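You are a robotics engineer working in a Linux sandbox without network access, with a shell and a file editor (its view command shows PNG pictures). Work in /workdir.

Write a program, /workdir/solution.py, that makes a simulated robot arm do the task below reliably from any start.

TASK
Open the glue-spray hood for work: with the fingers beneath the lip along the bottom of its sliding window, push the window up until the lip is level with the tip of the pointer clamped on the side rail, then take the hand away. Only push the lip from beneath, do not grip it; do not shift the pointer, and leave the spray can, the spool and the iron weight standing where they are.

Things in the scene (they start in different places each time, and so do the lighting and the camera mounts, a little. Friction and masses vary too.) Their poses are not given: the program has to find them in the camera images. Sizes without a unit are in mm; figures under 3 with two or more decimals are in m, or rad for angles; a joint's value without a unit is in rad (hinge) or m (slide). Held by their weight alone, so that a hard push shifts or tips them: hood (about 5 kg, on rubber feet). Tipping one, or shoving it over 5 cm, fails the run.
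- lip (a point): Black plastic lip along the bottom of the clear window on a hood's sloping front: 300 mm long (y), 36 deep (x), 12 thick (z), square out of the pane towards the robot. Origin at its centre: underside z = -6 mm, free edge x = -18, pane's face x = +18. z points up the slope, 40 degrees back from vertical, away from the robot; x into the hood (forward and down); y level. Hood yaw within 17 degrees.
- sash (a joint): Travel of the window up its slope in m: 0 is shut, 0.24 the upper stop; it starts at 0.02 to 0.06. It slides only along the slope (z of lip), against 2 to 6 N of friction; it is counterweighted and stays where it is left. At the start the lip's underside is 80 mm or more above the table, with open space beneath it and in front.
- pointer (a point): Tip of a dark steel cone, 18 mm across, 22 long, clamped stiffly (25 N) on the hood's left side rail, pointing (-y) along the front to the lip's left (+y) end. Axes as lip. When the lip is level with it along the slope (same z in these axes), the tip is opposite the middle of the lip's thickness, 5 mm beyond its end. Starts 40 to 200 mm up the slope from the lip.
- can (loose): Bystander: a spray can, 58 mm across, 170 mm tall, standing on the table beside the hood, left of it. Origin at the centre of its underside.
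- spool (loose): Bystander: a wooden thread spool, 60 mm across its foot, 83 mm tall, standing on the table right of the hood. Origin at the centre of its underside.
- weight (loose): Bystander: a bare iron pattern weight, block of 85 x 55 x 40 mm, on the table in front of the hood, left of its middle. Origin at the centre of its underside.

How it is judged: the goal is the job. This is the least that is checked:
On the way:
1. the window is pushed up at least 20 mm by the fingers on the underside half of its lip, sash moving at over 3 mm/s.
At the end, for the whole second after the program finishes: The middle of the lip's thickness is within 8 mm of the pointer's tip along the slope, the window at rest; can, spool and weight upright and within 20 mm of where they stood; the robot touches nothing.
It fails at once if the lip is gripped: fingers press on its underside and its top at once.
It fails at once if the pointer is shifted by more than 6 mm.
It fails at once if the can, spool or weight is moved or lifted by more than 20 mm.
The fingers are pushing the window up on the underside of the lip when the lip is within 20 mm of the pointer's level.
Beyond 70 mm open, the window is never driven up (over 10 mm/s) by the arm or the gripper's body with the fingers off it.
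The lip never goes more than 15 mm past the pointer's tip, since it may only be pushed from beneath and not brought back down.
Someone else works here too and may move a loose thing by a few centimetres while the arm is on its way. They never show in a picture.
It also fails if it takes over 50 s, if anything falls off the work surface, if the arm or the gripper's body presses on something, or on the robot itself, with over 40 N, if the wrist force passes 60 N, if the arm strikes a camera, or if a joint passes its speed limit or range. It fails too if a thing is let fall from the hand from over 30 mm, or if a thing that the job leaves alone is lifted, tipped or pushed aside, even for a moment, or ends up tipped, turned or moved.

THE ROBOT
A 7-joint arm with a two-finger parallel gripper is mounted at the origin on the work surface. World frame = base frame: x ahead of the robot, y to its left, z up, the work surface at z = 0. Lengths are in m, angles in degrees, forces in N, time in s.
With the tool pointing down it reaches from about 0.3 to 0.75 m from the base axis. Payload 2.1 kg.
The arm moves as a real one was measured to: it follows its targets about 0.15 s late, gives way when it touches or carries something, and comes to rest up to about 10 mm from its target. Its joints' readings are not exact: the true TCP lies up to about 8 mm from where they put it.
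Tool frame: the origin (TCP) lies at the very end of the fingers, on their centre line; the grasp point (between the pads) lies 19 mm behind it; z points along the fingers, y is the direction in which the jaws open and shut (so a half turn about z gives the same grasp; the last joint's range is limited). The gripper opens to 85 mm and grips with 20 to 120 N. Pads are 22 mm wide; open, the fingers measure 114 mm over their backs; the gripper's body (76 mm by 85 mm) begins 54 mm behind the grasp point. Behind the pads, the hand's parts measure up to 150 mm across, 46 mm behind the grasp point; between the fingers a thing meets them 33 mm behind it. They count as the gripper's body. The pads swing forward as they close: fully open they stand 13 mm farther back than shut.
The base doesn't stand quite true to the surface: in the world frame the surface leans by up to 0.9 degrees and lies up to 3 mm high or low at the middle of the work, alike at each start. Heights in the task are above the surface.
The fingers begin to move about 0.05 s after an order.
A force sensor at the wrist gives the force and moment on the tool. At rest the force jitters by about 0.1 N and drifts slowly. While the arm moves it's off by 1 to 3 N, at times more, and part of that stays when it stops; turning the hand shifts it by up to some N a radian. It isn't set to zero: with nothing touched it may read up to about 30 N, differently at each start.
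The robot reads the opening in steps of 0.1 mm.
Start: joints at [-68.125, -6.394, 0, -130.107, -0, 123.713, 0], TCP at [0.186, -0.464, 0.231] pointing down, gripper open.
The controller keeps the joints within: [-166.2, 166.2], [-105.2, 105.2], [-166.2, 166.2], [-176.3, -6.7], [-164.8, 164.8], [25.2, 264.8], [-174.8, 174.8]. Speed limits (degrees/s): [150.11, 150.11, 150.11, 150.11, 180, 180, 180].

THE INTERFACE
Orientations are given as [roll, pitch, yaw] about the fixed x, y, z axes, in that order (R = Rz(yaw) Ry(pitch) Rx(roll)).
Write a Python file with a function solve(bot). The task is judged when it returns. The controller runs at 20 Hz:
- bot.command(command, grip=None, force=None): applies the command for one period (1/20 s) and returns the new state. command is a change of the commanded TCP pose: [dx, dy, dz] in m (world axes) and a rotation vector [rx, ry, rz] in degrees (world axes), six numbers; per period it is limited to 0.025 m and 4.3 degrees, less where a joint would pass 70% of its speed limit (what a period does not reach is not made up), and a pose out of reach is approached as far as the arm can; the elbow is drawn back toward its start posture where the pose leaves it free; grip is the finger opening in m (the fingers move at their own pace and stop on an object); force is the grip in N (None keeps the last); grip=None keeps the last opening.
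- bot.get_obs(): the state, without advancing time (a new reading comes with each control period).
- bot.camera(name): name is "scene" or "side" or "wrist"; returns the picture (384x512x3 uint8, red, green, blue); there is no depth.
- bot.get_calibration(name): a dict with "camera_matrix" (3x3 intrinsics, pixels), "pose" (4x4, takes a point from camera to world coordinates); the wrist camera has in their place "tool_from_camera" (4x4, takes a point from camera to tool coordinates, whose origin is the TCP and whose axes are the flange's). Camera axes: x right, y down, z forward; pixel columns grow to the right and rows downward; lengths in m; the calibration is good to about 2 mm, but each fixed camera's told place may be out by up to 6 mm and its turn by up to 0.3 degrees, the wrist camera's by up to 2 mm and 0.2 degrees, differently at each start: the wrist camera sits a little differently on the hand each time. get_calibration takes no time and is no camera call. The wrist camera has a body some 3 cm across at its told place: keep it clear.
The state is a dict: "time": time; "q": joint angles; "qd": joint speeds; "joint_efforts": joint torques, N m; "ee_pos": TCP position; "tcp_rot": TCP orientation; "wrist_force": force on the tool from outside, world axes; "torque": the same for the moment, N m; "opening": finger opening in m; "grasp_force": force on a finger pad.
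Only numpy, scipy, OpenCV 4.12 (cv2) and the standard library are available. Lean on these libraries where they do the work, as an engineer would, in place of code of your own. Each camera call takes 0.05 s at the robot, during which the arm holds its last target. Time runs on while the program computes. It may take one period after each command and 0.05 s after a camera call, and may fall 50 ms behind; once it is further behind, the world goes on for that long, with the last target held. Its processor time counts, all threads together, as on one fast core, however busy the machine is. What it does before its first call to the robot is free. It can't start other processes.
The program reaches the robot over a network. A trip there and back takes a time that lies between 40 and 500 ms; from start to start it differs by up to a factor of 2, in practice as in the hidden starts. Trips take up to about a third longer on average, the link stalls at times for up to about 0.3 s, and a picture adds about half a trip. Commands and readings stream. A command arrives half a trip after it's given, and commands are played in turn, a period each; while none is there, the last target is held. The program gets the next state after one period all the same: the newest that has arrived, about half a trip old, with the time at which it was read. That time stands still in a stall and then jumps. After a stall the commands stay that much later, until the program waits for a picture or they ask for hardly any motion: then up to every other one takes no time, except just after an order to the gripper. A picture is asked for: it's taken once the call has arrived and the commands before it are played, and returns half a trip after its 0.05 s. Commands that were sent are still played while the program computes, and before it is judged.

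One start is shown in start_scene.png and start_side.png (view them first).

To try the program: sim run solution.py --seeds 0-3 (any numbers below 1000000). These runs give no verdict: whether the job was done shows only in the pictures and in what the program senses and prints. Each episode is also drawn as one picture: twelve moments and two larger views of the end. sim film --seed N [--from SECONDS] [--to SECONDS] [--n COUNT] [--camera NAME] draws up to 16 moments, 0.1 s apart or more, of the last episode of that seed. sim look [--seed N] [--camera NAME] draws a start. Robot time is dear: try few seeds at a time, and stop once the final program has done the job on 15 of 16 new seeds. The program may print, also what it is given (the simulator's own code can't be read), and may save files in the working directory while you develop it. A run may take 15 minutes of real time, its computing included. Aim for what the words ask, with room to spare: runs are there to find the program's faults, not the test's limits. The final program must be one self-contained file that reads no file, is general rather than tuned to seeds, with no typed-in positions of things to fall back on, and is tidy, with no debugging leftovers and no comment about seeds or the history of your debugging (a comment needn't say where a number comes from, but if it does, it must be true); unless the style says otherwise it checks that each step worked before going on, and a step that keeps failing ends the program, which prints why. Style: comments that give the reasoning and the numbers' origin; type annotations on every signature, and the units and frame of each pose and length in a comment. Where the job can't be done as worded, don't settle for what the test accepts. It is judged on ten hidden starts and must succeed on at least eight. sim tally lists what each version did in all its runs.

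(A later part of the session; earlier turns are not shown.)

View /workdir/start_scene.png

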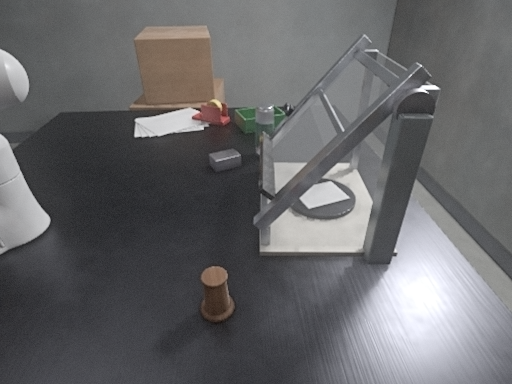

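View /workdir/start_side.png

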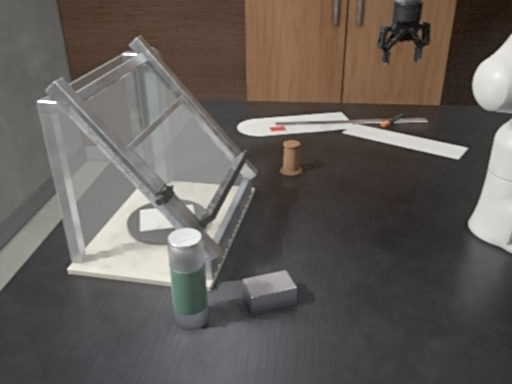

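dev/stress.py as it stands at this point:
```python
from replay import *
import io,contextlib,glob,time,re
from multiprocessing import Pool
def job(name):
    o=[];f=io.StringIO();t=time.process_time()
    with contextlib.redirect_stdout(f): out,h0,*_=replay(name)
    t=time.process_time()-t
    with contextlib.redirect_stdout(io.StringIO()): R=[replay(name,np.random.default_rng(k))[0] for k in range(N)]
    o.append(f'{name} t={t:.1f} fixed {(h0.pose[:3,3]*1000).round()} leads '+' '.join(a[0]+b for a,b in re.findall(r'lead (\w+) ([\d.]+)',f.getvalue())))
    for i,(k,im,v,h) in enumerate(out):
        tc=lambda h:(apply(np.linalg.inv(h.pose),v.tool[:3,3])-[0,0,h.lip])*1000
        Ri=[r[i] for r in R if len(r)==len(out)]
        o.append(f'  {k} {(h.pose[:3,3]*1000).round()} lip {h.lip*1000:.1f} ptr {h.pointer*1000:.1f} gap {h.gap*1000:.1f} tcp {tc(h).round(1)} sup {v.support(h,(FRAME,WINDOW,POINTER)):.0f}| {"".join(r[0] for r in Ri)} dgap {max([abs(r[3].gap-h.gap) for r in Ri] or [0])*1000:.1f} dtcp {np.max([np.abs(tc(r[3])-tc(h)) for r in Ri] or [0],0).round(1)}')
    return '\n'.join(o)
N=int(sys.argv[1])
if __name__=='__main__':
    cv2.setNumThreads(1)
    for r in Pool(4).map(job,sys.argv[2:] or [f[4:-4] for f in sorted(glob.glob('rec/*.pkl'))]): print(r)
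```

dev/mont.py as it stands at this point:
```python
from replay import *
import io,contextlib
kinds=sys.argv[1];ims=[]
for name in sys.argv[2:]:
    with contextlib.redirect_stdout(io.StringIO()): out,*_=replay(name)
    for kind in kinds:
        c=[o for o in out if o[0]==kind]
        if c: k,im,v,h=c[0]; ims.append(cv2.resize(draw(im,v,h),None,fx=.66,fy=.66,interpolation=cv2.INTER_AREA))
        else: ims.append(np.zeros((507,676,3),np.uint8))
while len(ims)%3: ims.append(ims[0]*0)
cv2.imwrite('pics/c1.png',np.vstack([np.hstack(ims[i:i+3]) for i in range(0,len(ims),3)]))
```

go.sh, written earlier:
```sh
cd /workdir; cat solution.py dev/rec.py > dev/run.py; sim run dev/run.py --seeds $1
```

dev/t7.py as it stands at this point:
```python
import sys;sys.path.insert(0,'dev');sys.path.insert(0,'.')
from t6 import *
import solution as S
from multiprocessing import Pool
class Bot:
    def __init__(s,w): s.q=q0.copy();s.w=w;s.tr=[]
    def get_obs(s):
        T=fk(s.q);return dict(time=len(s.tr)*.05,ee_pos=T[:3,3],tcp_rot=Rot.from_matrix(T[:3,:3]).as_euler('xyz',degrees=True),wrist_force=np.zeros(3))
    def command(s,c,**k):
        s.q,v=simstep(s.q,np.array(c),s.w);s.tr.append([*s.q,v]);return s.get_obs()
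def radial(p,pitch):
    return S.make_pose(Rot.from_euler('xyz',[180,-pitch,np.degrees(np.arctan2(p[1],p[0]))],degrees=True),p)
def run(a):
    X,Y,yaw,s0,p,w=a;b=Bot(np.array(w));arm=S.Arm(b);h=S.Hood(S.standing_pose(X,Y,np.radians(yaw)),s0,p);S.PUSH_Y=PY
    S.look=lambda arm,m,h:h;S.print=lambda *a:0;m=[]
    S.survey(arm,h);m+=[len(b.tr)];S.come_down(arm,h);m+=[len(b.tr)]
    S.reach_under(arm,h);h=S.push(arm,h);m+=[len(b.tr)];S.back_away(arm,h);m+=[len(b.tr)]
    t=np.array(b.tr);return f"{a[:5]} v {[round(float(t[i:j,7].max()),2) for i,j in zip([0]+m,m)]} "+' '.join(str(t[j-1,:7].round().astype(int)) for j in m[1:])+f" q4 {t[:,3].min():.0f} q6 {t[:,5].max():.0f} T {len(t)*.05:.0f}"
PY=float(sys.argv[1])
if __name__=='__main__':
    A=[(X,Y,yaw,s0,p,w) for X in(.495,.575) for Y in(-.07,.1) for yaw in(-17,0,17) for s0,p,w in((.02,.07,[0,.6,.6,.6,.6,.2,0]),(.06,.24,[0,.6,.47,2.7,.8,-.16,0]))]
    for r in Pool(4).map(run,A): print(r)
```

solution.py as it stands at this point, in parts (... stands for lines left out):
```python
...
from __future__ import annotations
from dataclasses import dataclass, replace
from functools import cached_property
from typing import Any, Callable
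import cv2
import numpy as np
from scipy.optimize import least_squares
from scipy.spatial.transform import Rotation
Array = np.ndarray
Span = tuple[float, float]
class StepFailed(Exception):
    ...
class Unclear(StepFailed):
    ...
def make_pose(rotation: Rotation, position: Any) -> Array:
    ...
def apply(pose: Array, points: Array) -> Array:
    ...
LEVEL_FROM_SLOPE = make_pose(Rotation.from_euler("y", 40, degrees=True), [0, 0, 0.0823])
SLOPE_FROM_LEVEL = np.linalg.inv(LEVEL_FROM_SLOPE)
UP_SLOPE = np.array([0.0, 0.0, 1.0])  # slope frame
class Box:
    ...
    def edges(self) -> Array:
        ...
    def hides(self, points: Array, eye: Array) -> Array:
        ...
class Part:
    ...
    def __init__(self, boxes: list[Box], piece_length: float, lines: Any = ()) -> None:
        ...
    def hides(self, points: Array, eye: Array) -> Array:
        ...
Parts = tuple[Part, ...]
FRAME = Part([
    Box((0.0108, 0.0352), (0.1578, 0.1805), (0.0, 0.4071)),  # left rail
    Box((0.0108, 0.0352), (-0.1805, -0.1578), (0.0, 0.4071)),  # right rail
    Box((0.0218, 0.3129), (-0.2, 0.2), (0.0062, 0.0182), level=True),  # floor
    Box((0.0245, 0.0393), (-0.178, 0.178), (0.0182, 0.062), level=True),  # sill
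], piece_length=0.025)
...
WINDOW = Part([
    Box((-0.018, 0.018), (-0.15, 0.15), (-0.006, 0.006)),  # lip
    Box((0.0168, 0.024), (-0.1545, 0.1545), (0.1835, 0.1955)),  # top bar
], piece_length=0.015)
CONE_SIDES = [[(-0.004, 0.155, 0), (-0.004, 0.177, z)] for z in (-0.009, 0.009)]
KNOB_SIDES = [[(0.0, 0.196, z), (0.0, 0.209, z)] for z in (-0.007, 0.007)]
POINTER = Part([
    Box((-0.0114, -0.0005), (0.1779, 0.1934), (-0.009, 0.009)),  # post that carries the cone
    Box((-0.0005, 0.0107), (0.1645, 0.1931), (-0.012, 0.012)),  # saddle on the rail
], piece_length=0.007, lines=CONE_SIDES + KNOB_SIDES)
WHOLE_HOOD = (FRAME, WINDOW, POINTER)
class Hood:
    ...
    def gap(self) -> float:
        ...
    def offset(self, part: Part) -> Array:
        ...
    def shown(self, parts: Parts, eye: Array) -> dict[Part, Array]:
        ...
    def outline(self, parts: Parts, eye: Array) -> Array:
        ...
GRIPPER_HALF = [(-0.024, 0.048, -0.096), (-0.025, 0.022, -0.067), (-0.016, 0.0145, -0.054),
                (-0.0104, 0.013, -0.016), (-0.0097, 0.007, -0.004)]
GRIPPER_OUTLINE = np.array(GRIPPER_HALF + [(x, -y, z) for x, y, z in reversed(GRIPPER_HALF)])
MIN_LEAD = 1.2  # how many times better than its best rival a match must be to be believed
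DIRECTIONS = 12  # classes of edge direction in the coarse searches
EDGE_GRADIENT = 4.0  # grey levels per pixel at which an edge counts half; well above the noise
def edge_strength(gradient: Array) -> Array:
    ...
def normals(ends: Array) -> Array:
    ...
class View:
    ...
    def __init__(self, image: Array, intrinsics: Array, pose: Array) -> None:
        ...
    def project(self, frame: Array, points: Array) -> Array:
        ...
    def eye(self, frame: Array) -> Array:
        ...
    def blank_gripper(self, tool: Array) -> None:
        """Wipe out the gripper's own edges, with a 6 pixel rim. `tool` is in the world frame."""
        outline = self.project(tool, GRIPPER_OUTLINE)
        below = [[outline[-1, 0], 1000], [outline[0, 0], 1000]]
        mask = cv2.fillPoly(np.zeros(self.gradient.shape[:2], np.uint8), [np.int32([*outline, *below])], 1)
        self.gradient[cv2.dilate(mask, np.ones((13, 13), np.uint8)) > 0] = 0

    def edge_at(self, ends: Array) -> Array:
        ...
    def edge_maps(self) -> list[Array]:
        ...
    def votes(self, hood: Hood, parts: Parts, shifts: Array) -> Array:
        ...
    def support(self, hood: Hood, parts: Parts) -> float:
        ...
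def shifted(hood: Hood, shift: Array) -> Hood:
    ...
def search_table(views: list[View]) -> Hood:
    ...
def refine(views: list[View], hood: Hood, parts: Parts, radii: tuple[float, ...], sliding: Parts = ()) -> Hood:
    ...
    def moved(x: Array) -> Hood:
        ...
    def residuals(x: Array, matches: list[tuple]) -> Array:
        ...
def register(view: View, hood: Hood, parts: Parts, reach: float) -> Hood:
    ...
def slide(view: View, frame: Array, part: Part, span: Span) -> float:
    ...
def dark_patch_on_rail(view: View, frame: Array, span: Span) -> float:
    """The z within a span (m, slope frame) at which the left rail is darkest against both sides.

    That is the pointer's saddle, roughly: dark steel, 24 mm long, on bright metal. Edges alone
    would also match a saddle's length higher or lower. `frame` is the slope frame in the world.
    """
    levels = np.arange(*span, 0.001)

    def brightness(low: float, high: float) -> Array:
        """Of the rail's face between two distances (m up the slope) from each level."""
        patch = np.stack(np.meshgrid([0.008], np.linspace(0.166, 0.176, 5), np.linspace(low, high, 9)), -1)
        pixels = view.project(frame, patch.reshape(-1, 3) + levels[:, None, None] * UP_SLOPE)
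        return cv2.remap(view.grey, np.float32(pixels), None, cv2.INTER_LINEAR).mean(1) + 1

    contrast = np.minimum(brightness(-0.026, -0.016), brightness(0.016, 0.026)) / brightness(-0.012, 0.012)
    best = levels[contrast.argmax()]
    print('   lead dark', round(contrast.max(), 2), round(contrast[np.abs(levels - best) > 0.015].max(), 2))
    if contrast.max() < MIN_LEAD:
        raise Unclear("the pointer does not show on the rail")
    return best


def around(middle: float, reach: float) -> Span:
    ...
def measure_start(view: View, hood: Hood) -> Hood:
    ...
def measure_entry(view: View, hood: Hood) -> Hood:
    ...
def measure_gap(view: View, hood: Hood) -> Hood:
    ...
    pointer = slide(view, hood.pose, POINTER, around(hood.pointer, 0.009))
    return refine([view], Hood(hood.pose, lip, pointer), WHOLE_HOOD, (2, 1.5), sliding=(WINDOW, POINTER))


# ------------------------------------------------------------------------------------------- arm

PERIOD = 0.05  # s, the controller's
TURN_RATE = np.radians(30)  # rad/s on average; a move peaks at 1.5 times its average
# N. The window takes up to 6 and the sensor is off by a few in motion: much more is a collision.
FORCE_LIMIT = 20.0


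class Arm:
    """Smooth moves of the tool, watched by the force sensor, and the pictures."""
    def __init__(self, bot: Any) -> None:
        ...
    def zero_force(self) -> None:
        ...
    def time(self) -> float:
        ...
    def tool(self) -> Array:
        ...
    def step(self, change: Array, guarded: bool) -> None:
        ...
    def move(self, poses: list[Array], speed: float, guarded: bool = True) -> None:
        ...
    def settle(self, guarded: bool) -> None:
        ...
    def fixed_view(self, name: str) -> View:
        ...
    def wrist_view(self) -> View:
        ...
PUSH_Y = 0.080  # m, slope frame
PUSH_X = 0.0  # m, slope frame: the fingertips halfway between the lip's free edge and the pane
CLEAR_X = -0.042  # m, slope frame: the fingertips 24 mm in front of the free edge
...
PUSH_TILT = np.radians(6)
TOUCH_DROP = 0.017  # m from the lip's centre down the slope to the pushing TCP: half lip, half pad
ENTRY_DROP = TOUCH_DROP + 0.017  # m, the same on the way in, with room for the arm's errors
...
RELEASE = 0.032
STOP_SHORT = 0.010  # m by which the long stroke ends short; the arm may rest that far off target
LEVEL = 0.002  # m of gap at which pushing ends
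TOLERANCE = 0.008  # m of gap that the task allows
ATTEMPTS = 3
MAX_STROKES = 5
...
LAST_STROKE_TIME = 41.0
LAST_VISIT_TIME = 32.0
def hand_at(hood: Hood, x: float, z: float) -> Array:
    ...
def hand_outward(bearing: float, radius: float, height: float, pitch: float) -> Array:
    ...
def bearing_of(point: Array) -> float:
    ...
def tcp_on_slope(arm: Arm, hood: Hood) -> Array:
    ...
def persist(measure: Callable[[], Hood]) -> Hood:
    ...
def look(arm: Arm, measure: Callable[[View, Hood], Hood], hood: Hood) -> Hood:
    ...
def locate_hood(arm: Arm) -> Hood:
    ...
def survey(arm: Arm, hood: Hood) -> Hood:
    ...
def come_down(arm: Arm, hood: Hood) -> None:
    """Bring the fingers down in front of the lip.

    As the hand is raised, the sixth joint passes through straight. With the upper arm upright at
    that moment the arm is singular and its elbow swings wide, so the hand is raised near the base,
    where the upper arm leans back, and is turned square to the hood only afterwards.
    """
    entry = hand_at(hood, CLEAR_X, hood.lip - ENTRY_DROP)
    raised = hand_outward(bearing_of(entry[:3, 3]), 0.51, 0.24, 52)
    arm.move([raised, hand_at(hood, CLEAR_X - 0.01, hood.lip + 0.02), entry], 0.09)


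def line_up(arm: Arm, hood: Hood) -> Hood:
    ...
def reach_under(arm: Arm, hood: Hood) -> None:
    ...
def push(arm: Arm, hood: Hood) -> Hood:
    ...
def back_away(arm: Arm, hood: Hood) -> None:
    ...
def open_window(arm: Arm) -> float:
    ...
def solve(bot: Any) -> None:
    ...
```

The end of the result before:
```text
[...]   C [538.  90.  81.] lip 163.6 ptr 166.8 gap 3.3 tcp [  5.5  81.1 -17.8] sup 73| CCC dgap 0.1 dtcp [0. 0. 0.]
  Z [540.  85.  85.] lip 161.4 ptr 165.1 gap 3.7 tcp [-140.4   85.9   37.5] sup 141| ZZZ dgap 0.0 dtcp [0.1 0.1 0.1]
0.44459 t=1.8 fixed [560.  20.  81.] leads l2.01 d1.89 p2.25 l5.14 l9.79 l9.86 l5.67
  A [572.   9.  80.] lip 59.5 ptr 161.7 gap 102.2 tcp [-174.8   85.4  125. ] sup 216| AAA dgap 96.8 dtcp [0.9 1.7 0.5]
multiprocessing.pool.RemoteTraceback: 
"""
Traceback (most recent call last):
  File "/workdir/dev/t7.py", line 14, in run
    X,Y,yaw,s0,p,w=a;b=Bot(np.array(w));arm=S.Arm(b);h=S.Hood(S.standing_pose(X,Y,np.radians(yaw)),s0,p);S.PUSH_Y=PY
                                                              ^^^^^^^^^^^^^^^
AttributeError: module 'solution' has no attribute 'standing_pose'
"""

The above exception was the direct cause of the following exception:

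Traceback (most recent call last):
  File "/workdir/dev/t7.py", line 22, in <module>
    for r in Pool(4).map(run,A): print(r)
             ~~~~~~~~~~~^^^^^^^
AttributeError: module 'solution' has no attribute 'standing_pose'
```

```bash
cd /workdir; python3 - <<'E'
s=open('solution.py').read()
s=s.replace('''        self.gradient[cv2.dilate(mask, np.ones((13, 13), np.uint8)) > 0] = 0
''','''        covered = cv2.dilate(mask, np.ones((13, 13), np.uint8)) > 0
        self.grey[covered], self.gradient[covered] = np.nan, 0
''').replace("Wipe out the gripper's own edges, with a 6 pixel rim.","Wipe the gripper out of the picture, with a 6 pixel rim.")
s=s.replace('''        return cv2.remap(view.grey, np.float32(pixels), None, cv2.INTER_LINEAR).mean(1) + 1
''','''        return cv2.remap(view.grey, np.float32(pixels), None, cv2.INTER_LINEAR, borderValue=np.nan).mean(1) + 1
''').replace('''    best = levels[contrast.argmax()]
''','''    contrast = np.nan_to_num(contrast)  # none behind the gripper or outside the picture
    best = levels[contrast.argmax()]
''')
open('solution.py','w').write(s)
s=open('dev/t7.py').read()
s=s.replace("S.standing_pose(X,Y,np.radians(yaw))","S.make_pose(Rot.from_euler('z',yaw,degrees=True),[X,Y,0])@S.LEVEL_FROM_SLOPE")
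open('dev/t7.py','w').write(s)
E
OMP_NUM_THREADS=1 python3 dev/t7.py .08; OMP_NUM_THREADS=1 python3 dev/stress.py 6 | grep '  A'
```

```text
(0.495, -0.07, -17, 0.02, 0.07) v [0.21, 0.35, 0.06, 0.14] [  24   27   -1 -164   36  245    8] [  26   24  -10 -156   31  233    4] [  31    7   -8 -164   44  229   -6] q4 -170 q6 245 T 15
(0.495, -0.07, -17, 0.06, 0.24) v [0.21, 0.48, 0.07, 0.19] [  15   21    6 -162   38  239    0] [  19   11   -8 -137   51  210  -28] [  22   -1   -4 -138   77  209  -54] q4 -170 q6 240 T 18
(0.495, -0.07, 0, 0.02, 0.07) v [0.21, 0.38, 0.08, 0.18] [   8   28   -5 -171    2  255    4] [   4   22   -2 -162    2  240    1] [   4    2   -1 -174    3  232    0] q4 -174 q6 255 T 15
(0.495, -0.07, 0, 0.06, 0.24) v [0.21, 0.38, 0.07, 0.14] [   9   19   -7 -171    1  245    3] [   3    5   -1 -148    3  209   -2] [   1  -12    2 -155    7  200   -4] q4 -171 q6 246 T 18
(0.495, -0.07, 17, 0.02, 0.07) v [0.23, 0.5, 0.08, 0.17] [ -12   29  -10 -171  -36  254   -8] [ -21   22    7 -164  -29  239   -6] [ -28    3    4 -173  -43  233    3] q4 -173 q6 255 T 15
(0.495, -0.07, 17, 0.06, 0.24) v [0.23, 0.71, 0.07, 0.18] [   2   21  -22 -170  -37  248    1] [ -10    4   -1 -147  -45  213   24] [ -13   -9   -5 -148  -73  209   49] q4 -171 q6 249 T 18
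(0.495, 0.1, -17, 0.02, 0.07) v [0.21, 0.67, 0.05, 0.1] [  50   32    3 -143   73  236   -6] [  52   30   -9 -138   69  227  -12] [  54   19   -5 -141   82  229  -24] q4 -170 q6 237 T 16
(0.495, 0.1, -17, 0.06, 0.24) v [0.21, 0.7, 0.07, 0.12] [  34   28   15 -141   72  238  -16] [  11   23   24 -117   83  227  -55] [   9   14   31 -118   94  229  -64] q4 -170 q6 240 T 19
(0.495, 0.1, 0, 0.02, 0.07) v [0.21, 0.38, 0.06, 0.13] [  46   28   -1 -161   41  242    8] [  48   25  -11 -153   36  231    3] [  53    9   -9 -161   49  228   -8] q4 -170 q6 243 T 15
(0.495, 0.1, 0, 0.06, 0.24) v [0.21, 0.53, 0.07, 0.19] [  37   21    5 -160   42  238   -1] [  40   13   -8 -134   57  210  -32] [  42    1   -4 -134   81  210  -57] q4 -170 q6 239 T 18
(0.495, 0.1, 17, 0.02, 0.07) v [0.22, 0.38, 0.08, 0.17] [  31   28   -5 -170    7  253    5] [  27   22   -3 -161    6  239    2] [  27    3   -2 -173    9  232   -1] q4 -173 q6 253 T 15
(0.495, 0.1, 17, 0.06, 0.24) v [0.22, 0.38, 0.07, 0.13] [  31   19   -6 -169    6  244    3] [  26    6   -3 -146   10  208   -6] [  21  -10    5 -153   21  200  -14] q4 -170 q6 244 T 18
(0.575, -0.07, -17, 0.02, 0.07) v [0.17, 0.34, 0.06, 0.11] [  23   30   -4 -151   35  235    3] [  25   29  -12 -142   32  225    0] [  31   15  -12 -150   42  222   -9] q4 -170 q6 236 T 15
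(0.575, -0.07, -17, 0.06, 0.24) v [0.17, 0.34, 0.07, 0.25] [  17   25    1 -149   38  231   -5] [  41   24  -36 -124   39  198  -12] [  78   21  -73 -132   40  191  -10] q4 -169 q6 231 T 18
(0.575, -0.07, 0, 0.02, 0.07) v [0.18, 0.37, 0.07, 0.13] [   7   28   -5 -160    1  243    3] [   3   26   -2 -149    1  231    1] [   3    9   -1 -161    2  226    0] q4 -170 q6 243 T 15
(0.575, -0.07, 0, 0.06, 0.24) v [0.18, 0.37, 0.07, 0.12] [   8   22   -7 -158    1  236    3] [   4   15   -2 -133    2  204   -1] [   5    1   -2 -141    7  198   -5] q4 -170 q6 236 T 18
(0.575, -0.07, 17, 0.02, 0.07) v [0.19, 0.6, 0.06, 0.13] [ -10   28   -9 -159  -34  244   -1] [ -20   26    8 -150  -29  231   -1] [ -26   10    8 -159  -40  227    7] q4 -170 q6 245 T 15
(0.575, -0.07, 17, 0.06, 0.24) v [0.19, 0.66, 0.06, 0.21] [   1   23  -18 -157  -37  239    8] [ -22   15   13 -132  -48  206   27] [ -25    4   11 -132  -77  206   56] q4 -170 q6 239 T 18
(0.575, 0.1, -17, 0.02, 0.07) v [0.19, 0.48, 0.05, 0.1] [  46   36   -2 -132   70  230  -14] [  46   36   -9 -123   70  221  -21] [  47   25   -5 -128   81  225  -32] q4 -170 q6 231 T 16
(0.575, 0.1, -17, 0.06, 0.24) v [0.19, 0.49, 0.08, 0.1] [  32   33   11 -128   71  233  -24] [  0  39  37 -95  82 232 -71] [  -7   32   49 -100   87  237  -75] q4 -170 q6 237 T 19
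(0.575, 0.1, 0, 0.02, 0.07) v [0.19, 0.33, 0.06, 0.11] [  41   30   -5 -151   34  235    3] [  42   30  -13 -141   31  224    0] [  47   15  -13 -150   42  222   -9] q4 -170 q6 235 T 16
(0.575, 0.1, 0, 0.06, 0.24) v [0.19, 0.33, 0.07, 0.23] [  34   25    0 -148   37  230   -5] [  58   25  -37 -124   36  198   -9] [  94   21  -72 -132   36  191   -7] q4 -170 q6 230 T 19
(0.575, 0.1, 17, 0.02, 0.07) v [0.19, 0.36, 0.07, 0.13] [  24   28   -6 -159    0  243    3] [  20   26   -2 -148    1  230    1] [  19   10   -1 -160    2  226    0] q4 -170 q6 243 T 16
(0.575, 0.1, 17, 0.06, 0.24) v [0.19, 0.36, 0.07, 0.12] [  26   22   -8 -157    0  235    3] [  20   16   -2 -132    1  203    0] [  21    1   -2 -140    5  197   -4] q4 -170 q6 235 T 19
  A [509. -53.  80.] lip 38.8 ptr 168.0 gap 129.2 tcp [-173.3   73.   146.6] sup 198| AAAAAA dgap 0.4 dtcp [0.5 1.3 0.5]
  A [561.  68.  80.] lip 36.6 ptr 161.7 gap 125.1 tcp [-169.9   70.4  148.1] sup 229| AAAAAA dgap 0.1 dtcp [0.2 0.4 0.1]
  A [525. -33.  81.] lip 58.6 ptr 203.0 gap 144.4 tcp [-169.7   79.5  124.8] sup 229| AAAAAA dgap 0.3 dtcp [0.3 0.5 0.1]
  A [541.  86.  82.] lip 47.0 ptr 166.6 gap 119.6 tcp [-170.5   82.9  139.4] sup 225| AAAAAA dgap 0.3 dtcp [0.4 0.6 0.2]
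  A [572.   9.  80.] lip 59.5 ptr 161.7 gap 102.2 tcp [-174.8   85.4  125. ] sup 216| AAAAAA dgap 0.5 dtcp [0.9 1.4 0.5]
```

```bash
cd /workdir; sed -i 's/TURN_RATE = np.radians(30)/TURN_RATE = np.radians(20)/; s/hood.lip + 0.02), entry\], 0.09)/hood.lip + 0.02), entry], 0.065)/' solution.py; mkdir -p rec_old; mv rec/* rec_old/; sh dev/go.sh 4,5,7,12
```

```text
seed 4: ran (27.34 s, 1.14 s of it while the program computed)
  peaks (forces smoothed over 0.04 s; joint_speed as a share of its limit): {'wrist_N': 5.17, 'joint_speed': 0.26}
  printed:
       lead lip 2.2 0.0175
       lead dark 2.05 0.98
       lead ptr 3.27 0.0025
    survey [0.571 0.007 0.081] 0.0592 0.1607 5.8417
       lead lip 10.25 0.0
       entry [ 0.0035 -0.0053  0.0094] 12.6
       lead lip 13.55 0.0
       entry [ 0.0017 -0.0002  0.0007] 14.3667
       under [-0.0039 -0.0007 -0.0023]
       lead lip 7.49 -0.0005
       lead ptr 2.12 0.0
       gap 0.0174 [ 0.0048  0.0797 -0.0174] 20.0167
       lead lip 7.27 0.0005
       lead ptr 7.1 0.0
       gap -0.0 [ 0.005   0.0801 -0.0174] 22.0
       lead lip 3.82 0.0005
       lead ptr 9.12 0.0
    Done: the lip is +0.3 mm from the pointer's level, and the hand is away.
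    end 25.8
    rec 0.44459
seed 5: ran (28.91 s, 1.2 s of it while the program computed)
  peaks (forces smoothed over 0.04 s; joint_speed as a share of its limit): {'wrist_N': 6.5, 'joint_speed': 0.25}
  printed:
       lead lip 1.61 -0.005
       lead dark 3.19 1.0
       lead ptr 10.66 0.0035
    survey [0.559 0.064 0.082] 0.0363 0.1613 6.3917
       lead lip 6.0 0.0
       entry [ 0.0029 -0.0067  0.0113] 13.5167
       lead lip 3.79 0.0
       entry [0.0013 0.0005 0.0008] 14.9167
       under [-0.0034 -0.0005 -0.0035]
       lead lip 8.17 -0.002
       lead ptr 1.39 0.0
       gap 0.0225 [ 0.0035  0.0787 -0.016 ] 20.975
       lead lip 8.47 -0.001
       lead ptr 7.78 0.0
       gap 0.0004 [ 0.0039  0.0791 -0.0159] 23.4083
       lead lip 4.12 0.0005
       lead ptr 10.14 -0.0005
    Done: the lip is -0.1 mm from the pointer's level, and the hand is away.
    end 27.2
    rec 0.41205
seed 7: ran (30.52 s, 1.1 s of it while the program computed)
  peaks (forces smoothed over 0.04 s; joint_speed as a share of its limit): {'wrist_N': 7.26, 'joint_speed': 0.32}
  printed:
       lead lip 1.55 0.005
       lead dark 1.54 1.01
       lead ptr 1.95 0.006
    survey [0.548 0.082 0.085] 0.0458 0.2186 6.2083
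       lead lip 3.88 0.0005
       entry [ 0.0047 -0.0055  0.0122] 12.9833
       lead lip 3.56 0.0
       entry [0.0016 0.0011 0.0015] 14.8
       under [-0.0018 -0.0016 -0.0018]
       lead lip 2.65 -0.0015
       lead ptr 1.31 0.0
       gap 0.0211 [ 0.0034  0.0814 -0.0163] 22.2583
       lead lip 5.95 -0.0015
       lead ptr 2.8 0.001
       gap 0.0017 [ 0.0014  0.0788 -0.0172] 25.35
       lead lip 4.85 0.0005
       lead ptr 4.16 0.0
    Done: the lip is -1.1 mm from the pointer's level, and the hand is away.
    end 28.8833
    rec 0.41101
seed 12: ran (25.45 s, 1.03 s of it while the program computed)
  peaks (forces smoothed over 0.04 s; joint_speed as a share of its limit): {'wrist_N': 5.31, 'joint_speed': 0.38}
  printed:
       lead lip 1.9 0.006
       lead dark 1.86 0.97
       lead ptr 9.18 0.0025
    survey [0.521 0.092 0.082] 0.0486 0.1429 5.9917
       lead lip 4.55 0.0
       entry [ 0.0051 -0.0067  0.0088] 12.0083
       lead lip 4.64 0.0
       entry [0.0018 0.0001 0.0009] 13.3583
       under [-0.0026 -0.0006 -0.0014]
       lead lip 9.31 -0.0015
       lead ptr 2.94 0.0
       gap 0.019 [ 0.0024  0.078  -0.0168] 18.7083
       lead lip 6.68 0.0
       lead ptr 11.14 0.0
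       gap -0.0002 [ 0.0031  0.0783 -0.0166] 20.8
       lead lip 6.81 -0.0005
       lead ptr 8.42 -0.0005
    Done: the lip is +0.2 mm from the pointer's level, and the hand is away.
    end 23.9167
    rec 0.41236
seed 4 drawn, picture: /workdir/pics/film_23_4.png
seed 5 drawn, picture: /workdir/pics/film_23_5.png
seed 7 drawn, picture: /workdir/pics/film_23_7.png
seed 12 drawn, picture: /workdir/pics/film_23_12.png
4 run
```

```bash
cd /workdir; python3 dev/mont.py ACZ 0.44459 0.41205 0.41101 0.41236; cp pics/c1.png pics/c2.png; python3 dev/replay.py 0.41101 v | grep -v lead | sed -n '30,200p' | awk 'NR%2'
```

View /workdir/pics/c2.png

View /workdir/pics/film_23_7.png

```text
5.43 [-195.   -4.  204.] [-198.1   -6.6  198.1] [  -6.  -30.   14. -145.   13.  148.   -9.] [ 1.1 -6.3  1.7]
6.36 [-195.   -4.  204.] [-198.    -6.7  198.4] [  -3.  -29.   11. -145.   11.  148.   -9.] [ 0.9 -6.2  1.7]
6.76 [-192.    1.  195.] [-197.1   -5.4  198.1] [  -3.  -29.   11. -145.   11.  148.   -8.] [ 1.1 -6.6  2.1]
7.17 [-185.   10.  177.] [-191.     0.8  186.2] [  -0.  -29.    9. -148.   11.  153.   -8.] [ 1.1 -6.5  1.8]
7.56 [-177.   22.  153.] [-183.4    9.7  166.8] [   3.  -29.    8. -153.   11.  160.   -8.] [ 1.2 -6.2  2.1]
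7.96 [-166.   38.  124.] [-174.3   22.1  140.7] [   8.  -28.    6. -159.   11.  172.   -8.] [ 0.9 -6.6  2.1]
8.36 [-154.   54.   92.] [-164.2   38.1  110.4] [  15.  -24.    2. -165.   11.  186.   -8.] [ 2.1 -6.6  1.2]
8.75 [-126.   66.   78.] [-153.1   52.2   79.2] [  24.  -16.   -5. -169.    9.  203.   -7.] [ 0.9 -6.7  1.5]
9.16 [-89.  74.  75.] [-124.8   65.5   71.2] [  26.   -4.    1. -165.   25.  215.   -9.] [ 2.1 -6.1  2.1]
9.56 [-55.  81.  72.] [-86.1  75.8  67. ] [  31.    8.    3. -156.   42.  222.  -12.] [ 1.1 -5.5  2.1]
9.96 [-45.  82.  50.] [-52.8  85.2  61.4] [  37.   19.    1. -146.   54.  225.  -13.] [ 1.5 -5.9  2.7]
10.37 [-41.  82.  29.] [-42.   83.1  37.6] [  41.   24.   -2. -145.   55.  228.  -10.] [ 0.9 -6.   1.3]
10.76 [-39.  82.  19.] [-39.3  81.   20. ] [  45.   26.   -5. -146.   55.  228.   -6.] [ 1.  -6.2  1.5]
11.16 [-39.  82.  18.] [-37.8  80.6  13.5] [  49.   27.   -8. -146.   54.  229.   -3.] [ 1.4 -6.   1.6]
11.37 [-39.  82.  18.] [-38.4  80.4  15. ] [  50.   28.  -10. -146.   54.  229.   -3.] [ 1.5 -5.9  1.4]
11.93 [-39.  82.  18.] [-39.5  80.   17.4] [  53.   28.  -13. -146.   53.  229.   -1.] [ 1.5 -6.1  1.8]
13.02 [-39.  83.  17.] [-40.4  80.1  18.9] [  59.   29.  -19. -147.   52.  227.    2.] [ 1.5 -6.   1.6]
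13.43 [-44.  88.   6.] [-40.8  81.8  16.4] [  59.   29.  -19. -147.   51.  227.    3.] [ 1.7 -6.5  2. ]
13.82 [-44.  88.   6.] [-43.2  85.2   4.6] [  60.   29.  -20. -149.   48.  227.    7.] [ 1.3 -6.2  1.5]
14.22 [-44.  88.   6.] [-44.8  85.6   7. ] [  62.   29.  -21. -150.   47.  227.    8.] [ 1.2 -6.2  1.5]
15.04 [-38.  88.   5.] [-45.1  85.6   7. ] [  64.   29.  -23. -150.   47.  227.    9.] [ 1.3 -6.3  1.5]
15.45 [-15.  88.   4.] [-37.8  83.6   3.7] [  64.   30.  -24. -150.   45.  226.   11.] [ 1.2 -5.7  1.3]
15.84 [-4. 88.  4.] [-17.5  84.8   1.8] [  63.   34.  -26. -147.   41.  225.   14.] [ 1.1 -5.7  1.8]
16.25 [-4. 88.  4.] [-7.6 84.6  2.1] [  63.   36.  -27. -146.   40.  225.   16.] [ 1.1 -6.   1.4]
16.63 [-4. 88.  4.] [-6.9 84.2  3.4] [  63.   36.  -27. -146.   40.  225.   16.] [ 1.2 -6.   1.6]
17.04 [-4. 88.  5.] [-6.4 84.4  3.6] [  63.   36.  -27. -146.   39.  225.   16.] [ 1.2 -6.1  1.5]
17.44 [-4. 88. 13.] [-6.1 84.2  5.5] [  64.   36.  -28. -146.   39.  225.   17.] [ 1.3 -6.3  1.4]
17.85 [-3. 88. 27.] [-4.1 83.6 14.5] [  65.   36.  -30. -146.   38.  224.   17.] [ 1.6 -6.   0.8]
18.23 [-3. 88. 46.] [-1.5 83.5 24.2] [  65.   36.  -31. -145.   38.  223.   17.] [-3.5 -7.3 -2.9]
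18.65 [-3. 88. 68.] [-1.6 83.4 40.4] [  66.   35.  -33. -144.   38.  220.   16.] [-1.7 -6.  -2.7]
19.04 [-3. 88. 92.] [-1.6 83.4 62.8] [  66.   32.  -35. -143.   38.  218.   13.] [-2.6 -6.9 -3.1]
19.45 [ -3.  88. 116.] [-1.6 83.3 87.5] [  66.   31.  -37. -141.   38.  215.   10.] [-4.2 -7.7 -3.4]
19.84 [ -2.  88. 139.] [ -0.9  83.5 110.9] [  67.   29.  -39. -140.   38.  213.    8.] [-4.1 -7.2 -3.4]
20.25 [ -2.  88. 158.] [ -0.3  83.7 133.8] [  67.   28.  -41. -138.   38.  210.    5.] [-3.6 -7.3 -2.9]
20.64 [ -2.  88. 174.] [  0.   83.7 152.5] [  68.   28.  -43. -136.   39.  207.    3.] [-3.8 -8.  -3. ]
21.04 [ -2.  88. 183.] [  0.3  83.7 167. ] [  69.   27.  -45. -134.   40.  205.    2.] [-3.6 -8.1 -3.1]
21.43 [ -2.  88. 186.] [  0.3  83.7 174.8] [  70.   27.  -47. -133.   40.  204.    2.] [-3.4 -8.  -2.9]
21.85 [ -2.  88. 186.] [  0.2  83.6 175.8] [  70.   27.  -47. -133.   40.  203.    2.] [-1.9 -7.6 -2.5]
22.6 [ -2.  88. 189.] [1.000e-01 8.360e+01 1.759e+02] [  71.   27.  -48. -133.   40.  203.    2.] [-1.  -7.3 -2.6]
23.01 [ -2.  88. 197.] [1.000e-01 8.350e+01 1.796e+02] [  71.   27.  -48. -133.   40.  202.    2.] [-0.6 -7.3 -3.4]
23.41 [ -2.  88. 205.] [  0.   83.5 188. ] [  72.   27.  -50. -132.   40.  201.    2.] [ 0.7 -6.9 -3.1]
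23.8 [ -2.  88. 207.] [ -0.   83.4 193.9] [  72.   27.  -51. -131.   39.  199.    2.] [ 1.6 -6.8 -3. ]
24.21 [ -2.  88. 207.] [-1.000e-01  8.330e+01  1.952e+02] [  73.   27.  -52. -131.   38.  199.    2.] [ 1.5 -7.2 -2.9]
24.59 [ -2.  88. 207.] [-1.000e-01  8.340e+01  1.962e+02] [  73.   27.  -52. -131.   38.  199.    2.] [ 1.4 -7.5 -3.2]
25.39 [ -2.  88. 206.] [-1.000e-01  8.340e+01  1.971e+02] [  73.   27.  -53. -131.   36.  198.    4.] [ 1.9 -7.9 -2.7]
25.79 [ -2.  88. 192.] [-1.000e-01  8.340e+01  1.968e+02] [  73.   28.  -53. -131.   36.  198.    4.] [ 1.8 -7.9 -0.2]
26.2 [-15.  89. 175.] [ -0.7  87.4 181. ] [  74.   28.  -53. -133.   36.  200.    5.] [ 1.3 -6.4  1.8]
26.6 [-48.  88. 179.] [-14.3  90.4 172.2] [  79.   29.  -55. -136.   37.  202.    6.] [ 1.1 -6.2  2.3]
26.99 [-67.  87. 206.] [-48.1  88.7 189.8] [  91.   28.  -65. -138.   43.  201.    2.] [ 1.4 -6.1  1. ]
27.39 [-78.  87. 222.] [-66.6  85.  212.4] [  99.   28.  -75. -138.   44.  196.    0.] [ 1.5 -6.3  1.7]
27.8 [-79.  87. 224.] [-76.5  85.3 222. ] [ 104.   28.  -80. -138.   44.  193.    0.] [ 1.1 -6.3  1.8]
28.2 [-79.  87. 224.] [-76.8  86.5 223.6] [ 104.   28.  -81. -138.   43.  193.    1.] [ 1.3 -6.3  1.4]
```

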